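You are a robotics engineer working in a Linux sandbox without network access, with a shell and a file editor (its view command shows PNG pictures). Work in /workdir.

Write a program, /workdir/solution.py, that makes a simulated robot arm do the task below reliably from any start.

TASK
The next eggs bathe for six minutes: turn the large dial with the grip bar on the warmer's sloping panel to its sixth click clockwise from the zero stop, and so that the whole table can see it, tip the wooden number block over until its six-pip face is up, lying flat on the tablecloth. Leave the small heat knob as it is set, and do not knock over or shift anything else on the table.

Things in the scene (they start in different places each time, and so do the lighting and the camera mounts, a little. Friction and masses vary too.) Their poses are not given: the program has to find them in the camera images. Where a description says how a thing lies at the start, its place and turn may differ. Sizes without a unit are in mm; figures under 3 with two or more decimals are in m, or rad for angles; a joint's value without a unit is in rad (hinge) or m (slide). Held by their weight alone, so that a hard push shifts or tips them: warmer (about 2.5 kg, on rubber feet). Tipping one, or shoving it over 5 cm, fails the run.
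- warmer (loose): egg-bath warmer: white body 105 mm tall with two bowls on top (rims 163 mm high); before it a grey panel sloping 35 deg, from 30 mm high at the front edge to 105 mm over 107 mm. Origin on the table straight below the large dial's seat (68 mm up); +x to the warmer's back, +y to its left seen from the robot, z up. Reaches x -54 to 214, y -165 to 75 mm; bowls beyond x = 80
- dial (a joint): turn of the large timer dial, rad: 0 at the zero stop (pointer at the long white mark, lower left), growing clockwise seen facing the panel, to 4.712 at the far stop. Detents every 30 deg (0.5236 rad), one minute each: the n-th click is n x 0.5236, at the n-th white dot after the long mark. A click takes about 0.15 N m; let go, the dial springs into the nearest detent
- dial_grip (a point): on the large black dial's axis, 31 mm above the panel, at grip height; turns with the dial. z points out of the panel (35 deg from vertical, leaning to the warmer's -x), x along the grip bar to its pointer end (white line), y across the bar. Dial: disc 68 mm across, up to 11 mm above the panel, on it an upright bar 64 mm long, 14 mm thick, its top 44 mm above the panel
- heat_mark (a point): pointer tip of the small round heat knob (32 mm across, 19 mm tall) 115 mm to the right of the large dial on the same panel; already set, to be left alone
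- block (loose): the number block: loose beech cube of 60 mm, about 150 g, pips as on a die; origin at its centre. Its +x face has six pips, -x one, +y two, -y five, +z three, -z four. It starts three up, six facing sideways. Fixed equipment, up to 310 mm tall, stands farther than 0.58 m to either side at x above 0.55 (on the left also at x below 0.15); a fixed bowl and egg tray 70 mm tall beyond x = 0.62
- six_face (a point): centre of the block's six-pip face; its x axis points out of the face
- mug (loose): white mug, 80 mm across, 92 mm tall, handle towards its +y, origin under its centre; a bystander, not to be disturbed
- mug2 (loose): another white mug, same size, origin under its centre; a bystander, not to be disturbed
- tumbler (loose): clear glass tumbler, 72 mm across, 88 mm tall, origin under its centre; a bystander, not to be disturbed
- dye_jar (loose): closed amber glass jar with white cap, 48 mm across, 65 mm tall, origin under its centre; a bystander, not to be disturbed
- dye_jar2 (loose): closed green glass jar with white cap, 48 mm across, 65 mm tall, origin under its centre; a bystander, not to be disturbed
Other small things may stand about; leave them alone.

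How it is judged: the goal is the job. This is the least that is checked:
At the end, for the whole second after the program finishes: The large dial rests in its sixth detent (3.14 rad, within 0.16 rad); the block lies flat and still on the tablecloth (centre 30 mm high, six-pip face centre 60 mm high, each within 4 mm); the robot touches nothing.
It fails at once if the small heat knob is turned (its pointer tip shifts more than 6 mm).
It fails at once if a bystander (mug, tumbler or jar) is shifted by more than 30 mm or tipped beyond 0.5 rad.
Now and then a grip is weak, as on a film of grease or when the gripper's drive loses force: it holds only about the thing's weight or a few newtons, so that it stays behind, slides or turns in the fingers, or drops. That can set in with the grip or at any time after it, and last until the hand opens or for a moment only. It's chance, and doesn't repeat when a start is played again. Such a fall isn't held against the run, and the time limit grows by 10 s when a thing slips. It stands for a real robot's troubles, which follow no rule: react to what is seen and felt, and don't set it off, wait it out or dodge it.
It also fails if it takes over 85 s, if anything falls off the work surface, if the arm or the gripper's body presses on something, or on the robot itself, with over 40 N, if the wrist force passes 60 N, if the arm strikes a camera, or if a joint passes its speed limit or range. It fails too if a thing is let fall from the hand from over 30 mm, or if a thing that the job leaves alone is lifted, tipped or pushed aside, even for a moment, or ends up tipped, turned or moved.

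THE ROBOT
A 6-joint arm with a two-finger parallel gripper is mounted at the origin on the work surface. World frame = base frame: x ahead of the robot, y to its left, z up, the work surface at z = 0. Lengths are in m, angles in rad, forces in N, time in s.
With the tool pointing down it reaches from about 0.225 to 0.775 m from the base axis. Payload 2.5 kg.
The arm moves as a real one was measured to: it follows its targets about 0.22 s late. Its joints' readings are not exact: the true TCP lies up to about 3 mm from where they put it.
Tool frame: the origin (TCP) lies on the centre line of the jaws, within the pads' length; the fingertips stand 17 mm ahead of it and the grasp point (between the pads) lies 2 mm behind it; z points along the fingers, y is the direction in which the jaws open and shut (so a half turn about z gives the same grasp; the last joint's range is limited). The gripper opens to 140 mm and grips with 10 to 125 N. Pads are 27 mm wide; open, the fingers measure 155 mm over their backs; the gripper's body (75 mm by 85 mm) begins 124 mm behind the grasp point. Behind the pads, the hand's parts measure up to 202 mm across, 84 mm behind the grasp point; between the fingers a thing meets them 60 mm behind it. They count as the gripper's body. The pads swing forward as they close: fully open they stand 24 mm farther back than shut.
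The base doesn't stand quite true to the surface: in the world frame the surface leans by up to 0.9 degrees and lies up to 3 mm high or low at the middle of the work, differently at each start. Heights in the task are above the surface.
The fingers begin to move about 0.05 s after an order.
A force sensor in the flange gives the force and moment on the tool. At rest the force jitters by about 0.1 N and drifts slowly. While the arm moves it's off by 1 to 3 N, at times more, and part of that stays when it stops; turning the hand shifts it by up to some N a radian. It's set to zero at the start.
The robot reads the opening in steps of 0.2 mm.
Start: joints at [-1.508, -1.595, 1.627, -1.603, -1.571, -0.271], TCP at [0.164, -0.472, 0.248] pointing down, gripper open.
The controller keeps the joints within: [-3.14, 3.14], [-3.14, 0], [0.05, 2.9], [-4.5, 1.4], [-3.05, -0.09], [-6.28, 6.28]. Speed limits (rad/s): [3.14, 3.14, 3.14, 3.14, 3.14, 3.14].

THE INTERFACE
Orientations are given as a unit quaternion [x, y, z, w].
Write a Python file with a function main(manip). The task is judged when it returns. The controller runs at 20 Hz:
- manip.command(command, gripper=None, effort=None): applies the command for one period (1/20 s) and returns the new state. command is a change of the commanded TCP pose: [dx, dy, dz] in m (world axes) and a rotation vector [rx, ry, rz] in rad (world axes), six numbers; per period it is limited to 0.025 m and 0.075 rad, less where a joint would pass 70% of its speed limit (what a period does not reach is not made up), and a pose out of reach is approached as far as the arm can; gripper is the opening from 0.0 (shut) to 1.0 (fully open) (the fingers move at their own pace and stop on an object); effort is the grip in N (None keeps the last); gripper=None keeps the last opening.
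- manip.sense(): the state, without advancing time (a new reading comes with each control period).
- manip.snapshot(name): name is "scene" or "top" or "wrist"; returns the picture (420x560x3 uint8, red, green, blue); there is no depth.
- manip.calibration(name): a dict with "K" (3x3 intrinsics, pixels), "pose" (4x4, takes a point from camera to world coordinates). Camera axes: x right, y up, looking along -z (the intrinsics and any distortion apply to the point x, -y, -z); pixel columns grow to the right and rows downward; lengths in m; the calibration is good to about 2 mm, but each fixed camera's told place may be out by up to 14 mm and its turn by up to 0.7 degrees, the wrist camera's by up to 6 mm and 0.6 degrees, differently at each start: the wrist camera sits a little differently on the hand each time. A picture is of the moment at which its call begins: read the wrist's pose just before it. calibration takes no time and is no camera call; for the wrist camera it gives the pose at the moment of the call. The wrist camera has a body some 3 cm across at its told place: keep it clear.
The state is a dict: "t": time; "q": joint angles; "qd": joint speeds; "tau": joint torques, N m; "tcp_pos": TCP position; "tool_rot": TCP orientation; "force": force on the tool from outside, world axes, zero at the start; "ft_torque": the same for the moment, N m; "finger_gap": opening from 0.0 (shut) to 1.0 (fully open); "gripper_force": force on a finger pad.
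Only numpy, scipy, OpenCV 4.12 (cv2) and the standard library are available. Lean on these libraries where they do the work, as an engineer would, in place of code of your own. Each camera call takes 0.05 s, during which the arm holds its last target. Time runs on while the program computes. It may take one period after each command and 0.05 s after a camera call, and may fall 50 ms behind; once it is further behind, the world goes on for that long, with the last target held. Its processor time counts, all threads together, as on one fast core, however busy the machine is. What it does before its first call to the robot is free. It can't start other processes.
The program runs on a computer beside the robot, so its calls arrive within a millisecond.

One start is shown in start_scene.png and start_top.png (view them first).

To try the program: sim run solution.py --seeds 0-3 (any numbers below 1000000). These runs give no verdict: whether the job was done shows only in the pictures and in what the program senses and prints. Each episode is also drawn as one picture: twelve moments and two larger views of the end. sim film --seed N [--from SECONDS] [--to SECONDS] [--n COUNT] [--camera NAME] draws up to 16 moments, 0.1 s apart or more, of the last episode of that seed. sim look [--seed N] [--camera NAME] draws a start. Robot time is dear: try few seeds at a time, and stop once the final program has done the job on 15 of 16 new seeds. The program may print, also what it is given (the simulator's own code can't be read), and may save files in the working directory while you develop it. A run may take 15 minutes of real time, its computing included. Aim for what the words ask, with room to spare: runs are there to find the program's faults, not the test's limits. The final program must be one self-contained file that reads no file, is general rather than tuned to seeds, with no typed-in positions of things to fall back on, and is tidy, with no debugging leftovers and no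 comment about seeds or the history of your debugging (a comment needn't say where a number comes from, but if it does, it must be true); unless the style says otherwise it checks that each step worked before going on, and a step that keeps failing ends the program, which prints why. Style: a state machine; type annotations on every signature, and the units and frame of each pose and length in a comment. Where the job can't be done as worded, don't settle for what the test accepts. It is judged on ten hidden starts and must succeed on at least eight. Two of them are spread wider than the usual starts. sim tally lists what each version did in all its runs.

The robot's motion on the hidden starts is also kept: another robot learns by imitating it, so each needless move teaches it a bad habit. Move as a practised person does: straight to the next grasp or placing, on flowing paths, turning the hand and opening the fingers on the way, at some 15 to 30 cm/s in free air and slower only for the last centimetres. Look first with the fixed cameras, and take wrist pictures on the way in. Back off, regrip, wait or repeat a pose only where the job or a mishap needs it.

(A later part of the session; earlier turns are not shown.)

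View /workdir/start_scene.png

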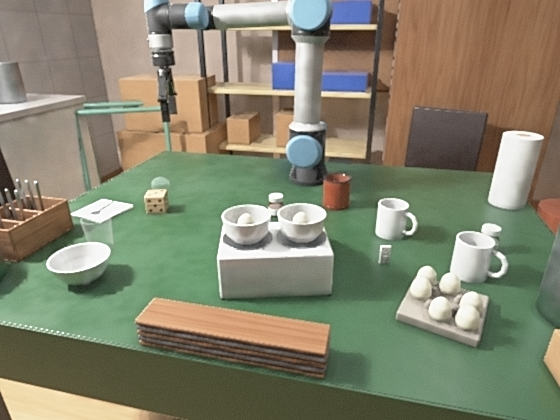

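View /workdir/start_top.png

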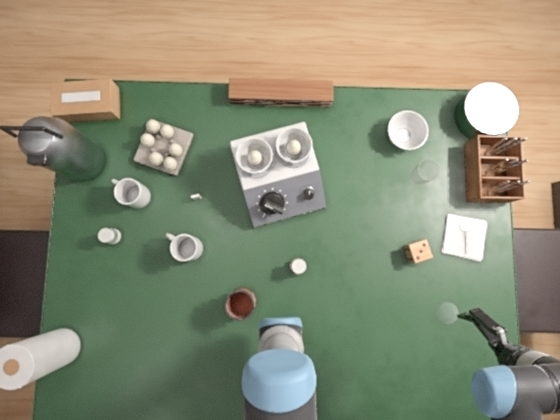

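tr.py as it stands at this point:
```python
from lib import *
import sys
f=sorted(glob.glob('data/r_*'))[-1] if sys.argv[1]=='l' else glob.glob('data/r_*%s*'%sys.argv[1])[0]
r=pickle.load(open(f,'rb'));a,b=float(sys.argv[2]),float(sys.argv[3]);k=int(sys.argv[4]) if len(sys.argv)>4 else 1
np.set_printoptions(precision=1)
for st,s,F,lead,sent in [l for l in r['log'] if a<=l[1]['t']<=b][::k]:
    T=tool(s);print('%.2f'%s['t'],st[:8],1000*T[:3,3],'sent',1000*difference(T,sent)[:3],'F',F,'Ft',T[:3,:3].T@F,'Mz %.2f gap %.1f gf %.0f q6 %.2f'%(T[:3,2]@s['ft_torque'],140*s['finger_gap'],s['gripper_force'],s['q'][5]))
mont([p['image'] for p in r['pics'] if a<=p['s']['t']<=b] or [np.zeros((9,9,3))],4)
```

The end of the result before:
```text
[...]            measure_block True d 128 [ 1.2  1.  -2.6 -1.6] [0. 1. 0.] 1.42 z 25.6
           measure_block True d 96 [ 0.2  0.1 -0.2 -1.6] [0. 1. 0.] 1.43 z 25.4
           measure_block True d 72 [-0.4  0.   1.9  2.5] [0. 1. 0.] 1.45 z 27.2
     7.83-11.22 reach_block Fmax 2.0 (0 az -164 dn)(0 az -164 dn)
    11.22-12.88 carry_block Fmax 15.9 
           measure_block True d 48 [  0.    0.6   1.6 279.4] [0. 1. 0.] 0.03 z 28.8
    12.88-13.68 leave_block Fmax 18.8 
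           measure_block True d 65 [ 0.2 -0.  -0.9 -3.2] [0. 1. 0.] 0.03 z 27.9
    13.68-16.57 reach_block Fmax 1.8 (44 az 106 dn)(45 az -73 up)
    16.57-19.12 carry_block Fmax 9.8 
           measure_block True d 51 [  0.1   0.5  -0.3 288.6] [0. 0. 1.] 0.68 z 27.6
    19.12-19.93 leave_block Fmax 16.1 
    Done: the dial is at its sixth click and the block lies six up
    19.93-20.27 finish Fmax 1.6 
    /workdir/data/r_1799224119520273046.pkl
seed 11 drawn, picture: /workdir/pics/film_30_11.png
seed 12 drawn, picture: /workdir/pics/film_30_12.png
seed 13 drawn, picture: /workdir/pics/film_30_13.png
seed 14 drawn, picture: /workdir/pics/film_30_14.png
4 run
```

```bash
cd /workdir; python3 tr.py 6513217711 6.7 11 4 2>/dev/null| cut -c1-150; python3 tr.py 9520273046 4 7.2 3 2>/dev/null; python3 tr.py 4588247413 11 14.2 3 2>/dev/null;  python3 tr.py 4588247413 1 7.5 1000; sim film --seed 12 --from 2.4 --to 7.2 --n 12 --camera scene
```

View /workdir/m.png

View /workdir/pics/film_30_11.png

```text
6.72 leave_bl [ 378.8 -369.9   46.1] sent [-16.  -11.5  14. ] F [-4.9 -4.  -4. ] Ft [-6.9  0.4 -2.9] Mz -0.19 gap 80.0 gf 0 q6 -2.42
6.97 reach_di [ 353.7 -388.7   67.9] sent [-12.2  -8.2  10.7] F [-5.8 -4.7 -3. ] Ft [-6.7  0.4 -4.3] Mz -0.20 gap 80.0 gf 0 q6 -2.47
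7.17 reach_di [ 341.7 -394.6   82.6] sent [-2.3  5.9 15.2] F [-0.6 -0.6 -0.1] Ft [-0.6  0.1 -0.6] Mz -0.20 gap 60.0 gf 0 q6 -2.49
7.38 reach_di [ 345.  -379.   104.4] sent [10.5 26.3 23.3] F [ 0.  -1.3  0.4] Ft [-0.2  1.1 -0.8] Mz -0.19 gap 60.0 gf 0 q6 -2.50
7.58 reach_di [ 359.8 -345.2  135.1] sent [13.7 32.8 26.1] F [-0.3 -0.2 -0.1] Ft [-0.3 -0.1 -0.2] Mz -0.18 gap 60.0 gf 0 q6 -2.48
7.78 reach_di [ 377.5 -306.1  168. ] sent [14.  34.  26.7] F [1.8 0.6 1. ] Ft [1.8 1.  0.6] Mz -0.17 gap 60.0 gf 0 q6 -2.45
7.97 reach_di [ 395.5 -266.   200.9] sent [14.  34.3 27.2] F [-0.3 -0.6 -0.1] Ft [-0.6  0.2 -0.3] Mz -0.15 gap 60.0 gf 0 q6 -2.40
8.18 reach_di [ 413.7 -225.4  231.8] sent [14.4 35.4 19.7] F [-0.2  0.5  0.1] Ft [ 0.4 -0.4 -0.1] Mz -0.13 gap 60.0 gf 0 q6 -2.32
8.38 reach_di [ 432.7 -182.3  246.5] sent [15.8 37.8  0.9] F [-0.7  0.6  1. ] Ft [ 0.7 -0.4 -1.1] Mz -0.16 gap 60.0 gf 0 q6 -2.20
8.62 reach_di [ 456.5 -127.7  238.8] sent [12.9 30.3 -5.8] F [ 0.5 -0.5  0.7] Ft [-0.1  0.9 -0.4] Mz -0.13 gap 60.0 gf 0 q6 -2.03
8.88 reach_di [477.6 -77.5 223.8] sent [10.7 28.1 -5.7] F [ 0.1  0.7 -0.2] Ft [ 0.7 -0.2  0.3] Mz -0.12 gap 60.0 gf 0 q6 -1.88
9.07 reach_di [492.5 -39.8 212. ] sent [ 13.   33.3 -10.8] F [0.4 0.1 0.7] Ft [ 0.2  0.7 -0.4] Mz -0.11 gap 60.0 gf 0 q6 -1.78
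9.32 reach_di [511.2  -3.7 193.3] sent [ 11.3  10.7 -14.3] F [-0.6  0.1 -0.6] Ft [ 0.  -0.9  0.2] Mz -0.11 gap 60.0 gf 0 q6 -1.71
9.57 reach_di [529.9   2.4 167.9] sent [  9.1  -1.5 -14.1] F [ 0.7  0.2 -0.2] Ft [0.3 0.5 0.5] Mz -0.12 gap 60.0 gf 0 q6 -1.69
9.82 reach_di [544.8  -1.5 145.3] sent [  6.8  -2.3 -10.6] F [0.  0.2 0.3] Ft [ 0.2  0.2 -0.3] Mz -0.11 gap 60.0 gf 0 q6 -1.70
10.03 reach_di [553.5  -4.5 132.1] sent [  6.8  -2.5 -10.5] F [-0.4 -0.1  0.1] Ft [-0.2 -0.3 -0.3] Mz -0.10 gap 60.0 gf 0 q6 -1.70
10.22 reach_di [561.9  -7.6 119.5] sent [  6.8  -2.6 -10.5] F [0.6 1.  0.2] Ft [ 1.   0.6 -0. ] Mz -0.12 gap 60.0 gf 0 q6 -1.71
10.43 reach_di [569.4 -10.5 108. ] sent [ 4.7 -1.8 -7.1] F [-0.3 -1.  -0.1] Ft [-1.  -0.3  0.1] Mz -0.10 gap 60.0 gf 0 q6 -1.71
10.62 reach_di [573.6 -12.1 101.5] sent [ 1.4 -0.5 -2. ] F [ 0.5 -0.5  0.2] Ft [-0.5  0.5  0.2] Mz -0.11 gap 60.0 gf 0 q6 -1.71
10.82 turn_dia [574.8 -12.5  99.9] sent [ 0.3 -0.1 -0.3] F [0.4 0.2 0. ] Ft [0.3 0.3 0.2] Mz -0.11 gap 37.7 gf 0 q6 -1.71
4.03 reach_di [482.6  -6.2 102.8] sent [ 1.5 -0.4 -2. ] F [0.  0.1 0.9] Ft [ 0.  -0.5 -0.7] Mz 0.01 gap 60.0 gf 0 q6 1.27
4.17 turn_dia [483.6  -6.5 101.3] sent [ 0.4 -0.1 -0.5] F [0.  0.2 0.1] Ft [-0.1 -0.1 -0.1] Mz 0.01 gap 50.1 gf 0 q6 1.27
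4.33 turn_dia [483.9  -6.6 100.8] sent [ 0.2 -0.  -0.1] F [-17.6   2.5   8.9] Ft [ -0.3   9.7 -17.4] Mz -0.01 gap 13.0 gf 20 q6 1.27
4.47 turn_dia [483.9  -6.5 100.8] sent [ 0.1 -0.  -0.1] F [-10.8   2.5   8.2] Ft [ -0.7   4.4 -13.1] Mz 0.01 gap 12.7 gf 31 q6 1.27
4.62 turn_dia [483.9  -6.5 100.8] sent [ 0.1 -0.  -0.1] F [-11.8   2.7   8.6] Ft [ -0.7   4.9 -14. ] Mz -0.09 gap 12.7 gf 32 q6 1.29
4.78 turn_dia [483.9  -6.5 100.8] sent [ 0.1 -0.1 -0.1] F [-12.5   2.9   9.4] Ft [ -0.4   5.1 -15. ] Mz -0.17 gap 12.7 gf 32 q6 1.37
4.92 turn_dia [483.9  -6.5 100.8] sent [ 0.1 -0.1 -0.1] F [-11.8   2.6   7.7] Ft [  0.5   5.5 -13.3] Mz -0.08 gap 12.7 gf 32 q6 1.52
5.08 turn_dia [483.8  -6.5 100.7] sent [ 0.1 -0.1 -0.1] F [-11.7   2.3   7.2] Ft [  1.7   5.4 -12.7] Mz -0.05 gap 12.7 gf 32 q6 1.69
5.22 turn_dia [483.7  -6.5 100.6] sent [ 0.1 -0.1 -0.1] F [-12.5   2.7   8.4] Ft [  2.5   5.1 -14.2] Mz -0.22 gap 12.7 gf 32 q6 1.87
5.38 turn_dia [483.7  -6.5 100.6] sent [ 0.1 -0.1 -0.1] F [-11.    2.2   6.4] Ft [  3.4   4.4 -11.7] Mz -0.34 gap 12.7 gf 31 q6 2.06
5.53 turn_dia [483.6  -6.4 100.5] sent [ 0.  -0.2 -0.1] F [-11.1   3.1   6.8] Ft [  3.6   4.2 -12.2] Mz -0.05 gap 12.7 gf 31 q6 2.25
5.67 turn_dia [483.6  -6.3 100.5] sent [ 0.  -0.2 -0.1] F [-10.8   4.2   6.5] Ft [  3.7   4.5 -11.9] Mz -0.27 gap 12.7 gf 31 q6 2.43
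5.83 turn_dia [483.5  -6.3 100.5] sent [-0.  -0.3 -0.1] F [-10.6   3.9   5.2] Ft [  5.    3.7 -10.7] Mz -0.03 gap 12.7 gf 31 q6 2.62
5.97 turn_dia [483.5  -6.2 100.4] sent [-0.  -0.3 -0.1] F [-9.   5.5  4.9] Ft [ 4.4  4.4 -9.8] Mz -0.15 gap 12.7 gf 31 q6 2.81
6.12 turn_dia [483.5  -6.  100.4] sent [-0.1 -0.4 -0.1] F [-7.5  6.4  4.2] Ft [ 4.4  4.8 -8.5] Mz -0.29 gap 12.6 gf 31 q6 2.99
6.28 turn_dia [483.5  -5.9 100.3] sent [-0.1 -0.5 -0.1] F [-5.9  7.   3.1] Ft [ 4.7  4.8 -6.9] Mz -0.03 gap 12.6 gf 31 q6 3.18
6.42 turn_dia [483.5  -5.8 100.3] sent [-0.2 -0.5 -0.2] F [-3.5  7.3  2.9] Ft [ 4.2  5.2 -5.5] Mz -0.22 gap 12.6 gf 31 q6 3.37
6.58 turn_dia [483.4  -5.7 100.3] sent [-0.2 -0.5 -0.1] F [-1.9  7.1  3. ] Ft [ 4.   5.2 -4.6] Mz -0.44 gap 12.6 gf 31 q6 3.55
6.72 turn_dia [483.5  -5.7 100.3] sent [-0.2 -0.5 -0.2] F [-0.9  7.2  1.3] Ft [ 5.1  4.6 -2.6] Mz -0.01 gap 12.6 gf 30 q6 3.72
6.88 turn_dia [483.5  -5.6 100.3] sent [-0.2 -0.5 -0.2] F [0.1 6.5 0.8] Ft [ 4.8  4.2 -1.5] Mz 0.01 gap 12.6 gf 30 q6 3.82
7.03 leave_di [483.5  -5.5 100.4] sent [-0.2 -0.4 -0.3] F [0.7 6.2 0.6] Ft [ 4.6  4.1 -1. ] Mz 0.03 gap 12.6 gf 30 q6 3.87
7.17 leave_di [483.3  -5.9 100.1] sent [ 0.   0.1 -0. ] F [-0.2  1.  -0.1] Ft [ 1.   0.4 -0.2] Mz 0.00 gap 47.4 gf 0 q6 3.88
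11.01 reach_di [420.1 174.2 104.5] sent [ 3.2  0.2 -4.3] F [-0.1  0.3  0.4] Ft [ 0.3  0.2 -0.3] Mz 0.05 gap 60.0 gf 0 q6 -1.76
11.16 reach_di [422.3 174.3 101.5] sent [ 1.   0.1 -1.2] F [-0.4 -0.2  0. ] Ft [-0.1 -0.3 -0.2] Mz 0.03 gap 60.0 gf 0 q6 -1.76
11.31 turn_dia [423.  174.4 100.6] sent [ 0.3  0.  -0.3] F [-0.7 -0.1  0.3] Ft [ 0.1 -0.4 -0.6] Mz 0.03 gap 37.7 gf 0 q6 -1.76
11.46 turn_dia [423.5 174.5 100.8] sent [-0.2 -0.1 -0.6] F [-3.3  0.5  6.7] Ft [ 0.4  1.3 -7.4] Mz 0.03 gap 12.4 gf 33 q6 -1.76
11.61 turn_dia [423.5 174.5 100.8] sent [-0.3 -0.1 -0.6] F [-5.3  0.3  8. ] Ft [ 0.4  0.4 -9.6] Mz 0.04 gap 12.4 gf 34 q6 -1.76
11.76 turn_dia [423.5 174.5 100.8] sent [-0.3 -0.1 -0.6] F [-6.5  0.7  8.4] Ft [  1.   -0.3 -10.6] Mz -0.04 gap 12.4 gf 34 q6 -1.73
11.91 turn_dia [423.5 174.5 100.8] sent [-0.2 -0.1 -0.6] F [-7.2  1.3  8.7] Ft [  1.7  -0.6 -11.2] Mz -0.11 gap 12.4 gf 34 q6 -1.65
12.06 turn_dia [423.5 174.5 100.8] sent [-0.2 -0.1 -0.5] F [-9.2 -0.6 10.4] Ft [ -0.2  -1.6 -13.8] Mz -0.21 gap 12.4 gf 34 q6 -1.51
12.21 turn_dia [423.4 174.5 100.7] sent [-0.1 -0.2 -0.5] F [-11.3  -0.5   9.8] Ft [ -0.6  -3.6 -14.5] Mz 0.02 gap 12.4 gf 34 q6 -1.33
12.36 turn_dia [423.3 174.6 100.6] sent [-0.1 -0.2 -0.4] F [-11.5  -0.1  10.2] Ft [ -0.8  -3.4 -15. ] Mz -0.16 gap 12.4 gf 34 q6 -1.15
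12.51 turn_dia [423.3 174.7 100.6] sent [-0.  -0.3 -0.3] F [-12.5   0.8  10.8] Ft [ -0.9  -4.1 -16. ] Mz -0.35 gap 12.4 gf 34 q6 -0.97
12.66 turn_dia [423.2 174.8 100.5] sent [ 0.  -0.4 -0.3] F [-14.5   0.8  10.9] Ft [ -2.6  -5.1 -17.2] Mz 0.02 gap 12.4 gf 34 q6 -0.78
12.81 turn_dia [423.1 174.9 100.5] sent [ 0.1 -0.5 -0.3] F [-14.5   2.2  10.6] Ft [ -2.7  -5.8 -17. ] Mz -0.20 gap 12.4 gf 34 q6 -0.59
12.96 turn_dia [423.1 175.  100.5] sent [ 0.  -0.6 -0.3] F [-13.2   2.9   8.3] Ft [ -3.7  -5.8 -14.3] Mz 0.03 gap 12.4 gf 34 q6 -0.40
13.11 turn_dia [423.  175.1 100.4] sent [ 0.  -0.6 -0.3] F [-12.6   4.5   9.2] Ft [ -3.2  -6.3 -14.7] Mz -0.06 gap 12.4 gf 34 q6 -0.22
13.26 turn_dia [423.  175.2 100.4] sent [ 0.  -0.7 -0.3] F [-11.6   5.    8.4] Ft [ -3.8  -6.  -13.4] Mz -0.24 gap 12.4 gf 34 q6 -0.03
13.41 turn_dia [423.  175.3 100.4] sent [-0.  -0.8 -0.4] F [-9.2  6.5  6.9] Ft [ -3.8  -6.6 -10.8] Mz 0.03 gap 12.4 gf 34 q6 0.16
13.56 turn_dia [423.  175.5 100.4] sent [-0.1 -0.8 -0.4] F [-7.4  5.9  6.4] Ft [-3.7 -5.4 -9.3] Mz -0.17 gap 12.4 gf 34 q6 0.34
13.71 turn_dia [423.  175.6 100.4] sent [-0.1 -0.8 -0.5] F [-6.8  6.5  5.4] Ft [-5.  -5.1 -8.2] Mz -0.22 gap 12.4 gf 34 q6 0.53
13.86 turn_dia [422.9 175.7 100.4] sent [-0.1 -0.8 -0.4] F [-4.3  6.9  5.2] Ft [-4.4 -5.6 -6.6] Mz 0.03 gap 12.4 gf 33 q6 0.70
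14.01 turn_dia [422.9 175.8 100.4] sent [-0.2 -0.7 -0.5] F [-2.9  7.   3.8] Ft [-4.7 -5.4 -4.6] Mz 0.05 gap 12.4 gf 33 q6 0.80
14.16 leave_di [422.9 175.8 100.4] sent [-0.2 -0.7 -0.5] F [-2.8  6.9  4.1] Ft [-4.7 -5.2 -4.8] Mz 0.04 gap 12.4 gf 33 q6 0.85
1.01 reach_bl [ 237.  -439.9  239.2] sent [40.9 18.5 -4. ] F [-0.4  1.4 -1.6] Ft [-1.1 -0.8  1.7] Mz -0.01 gap 80.0 gf 0 q6 -0.27
picture: /workdir/pics/part_0_12.png
```

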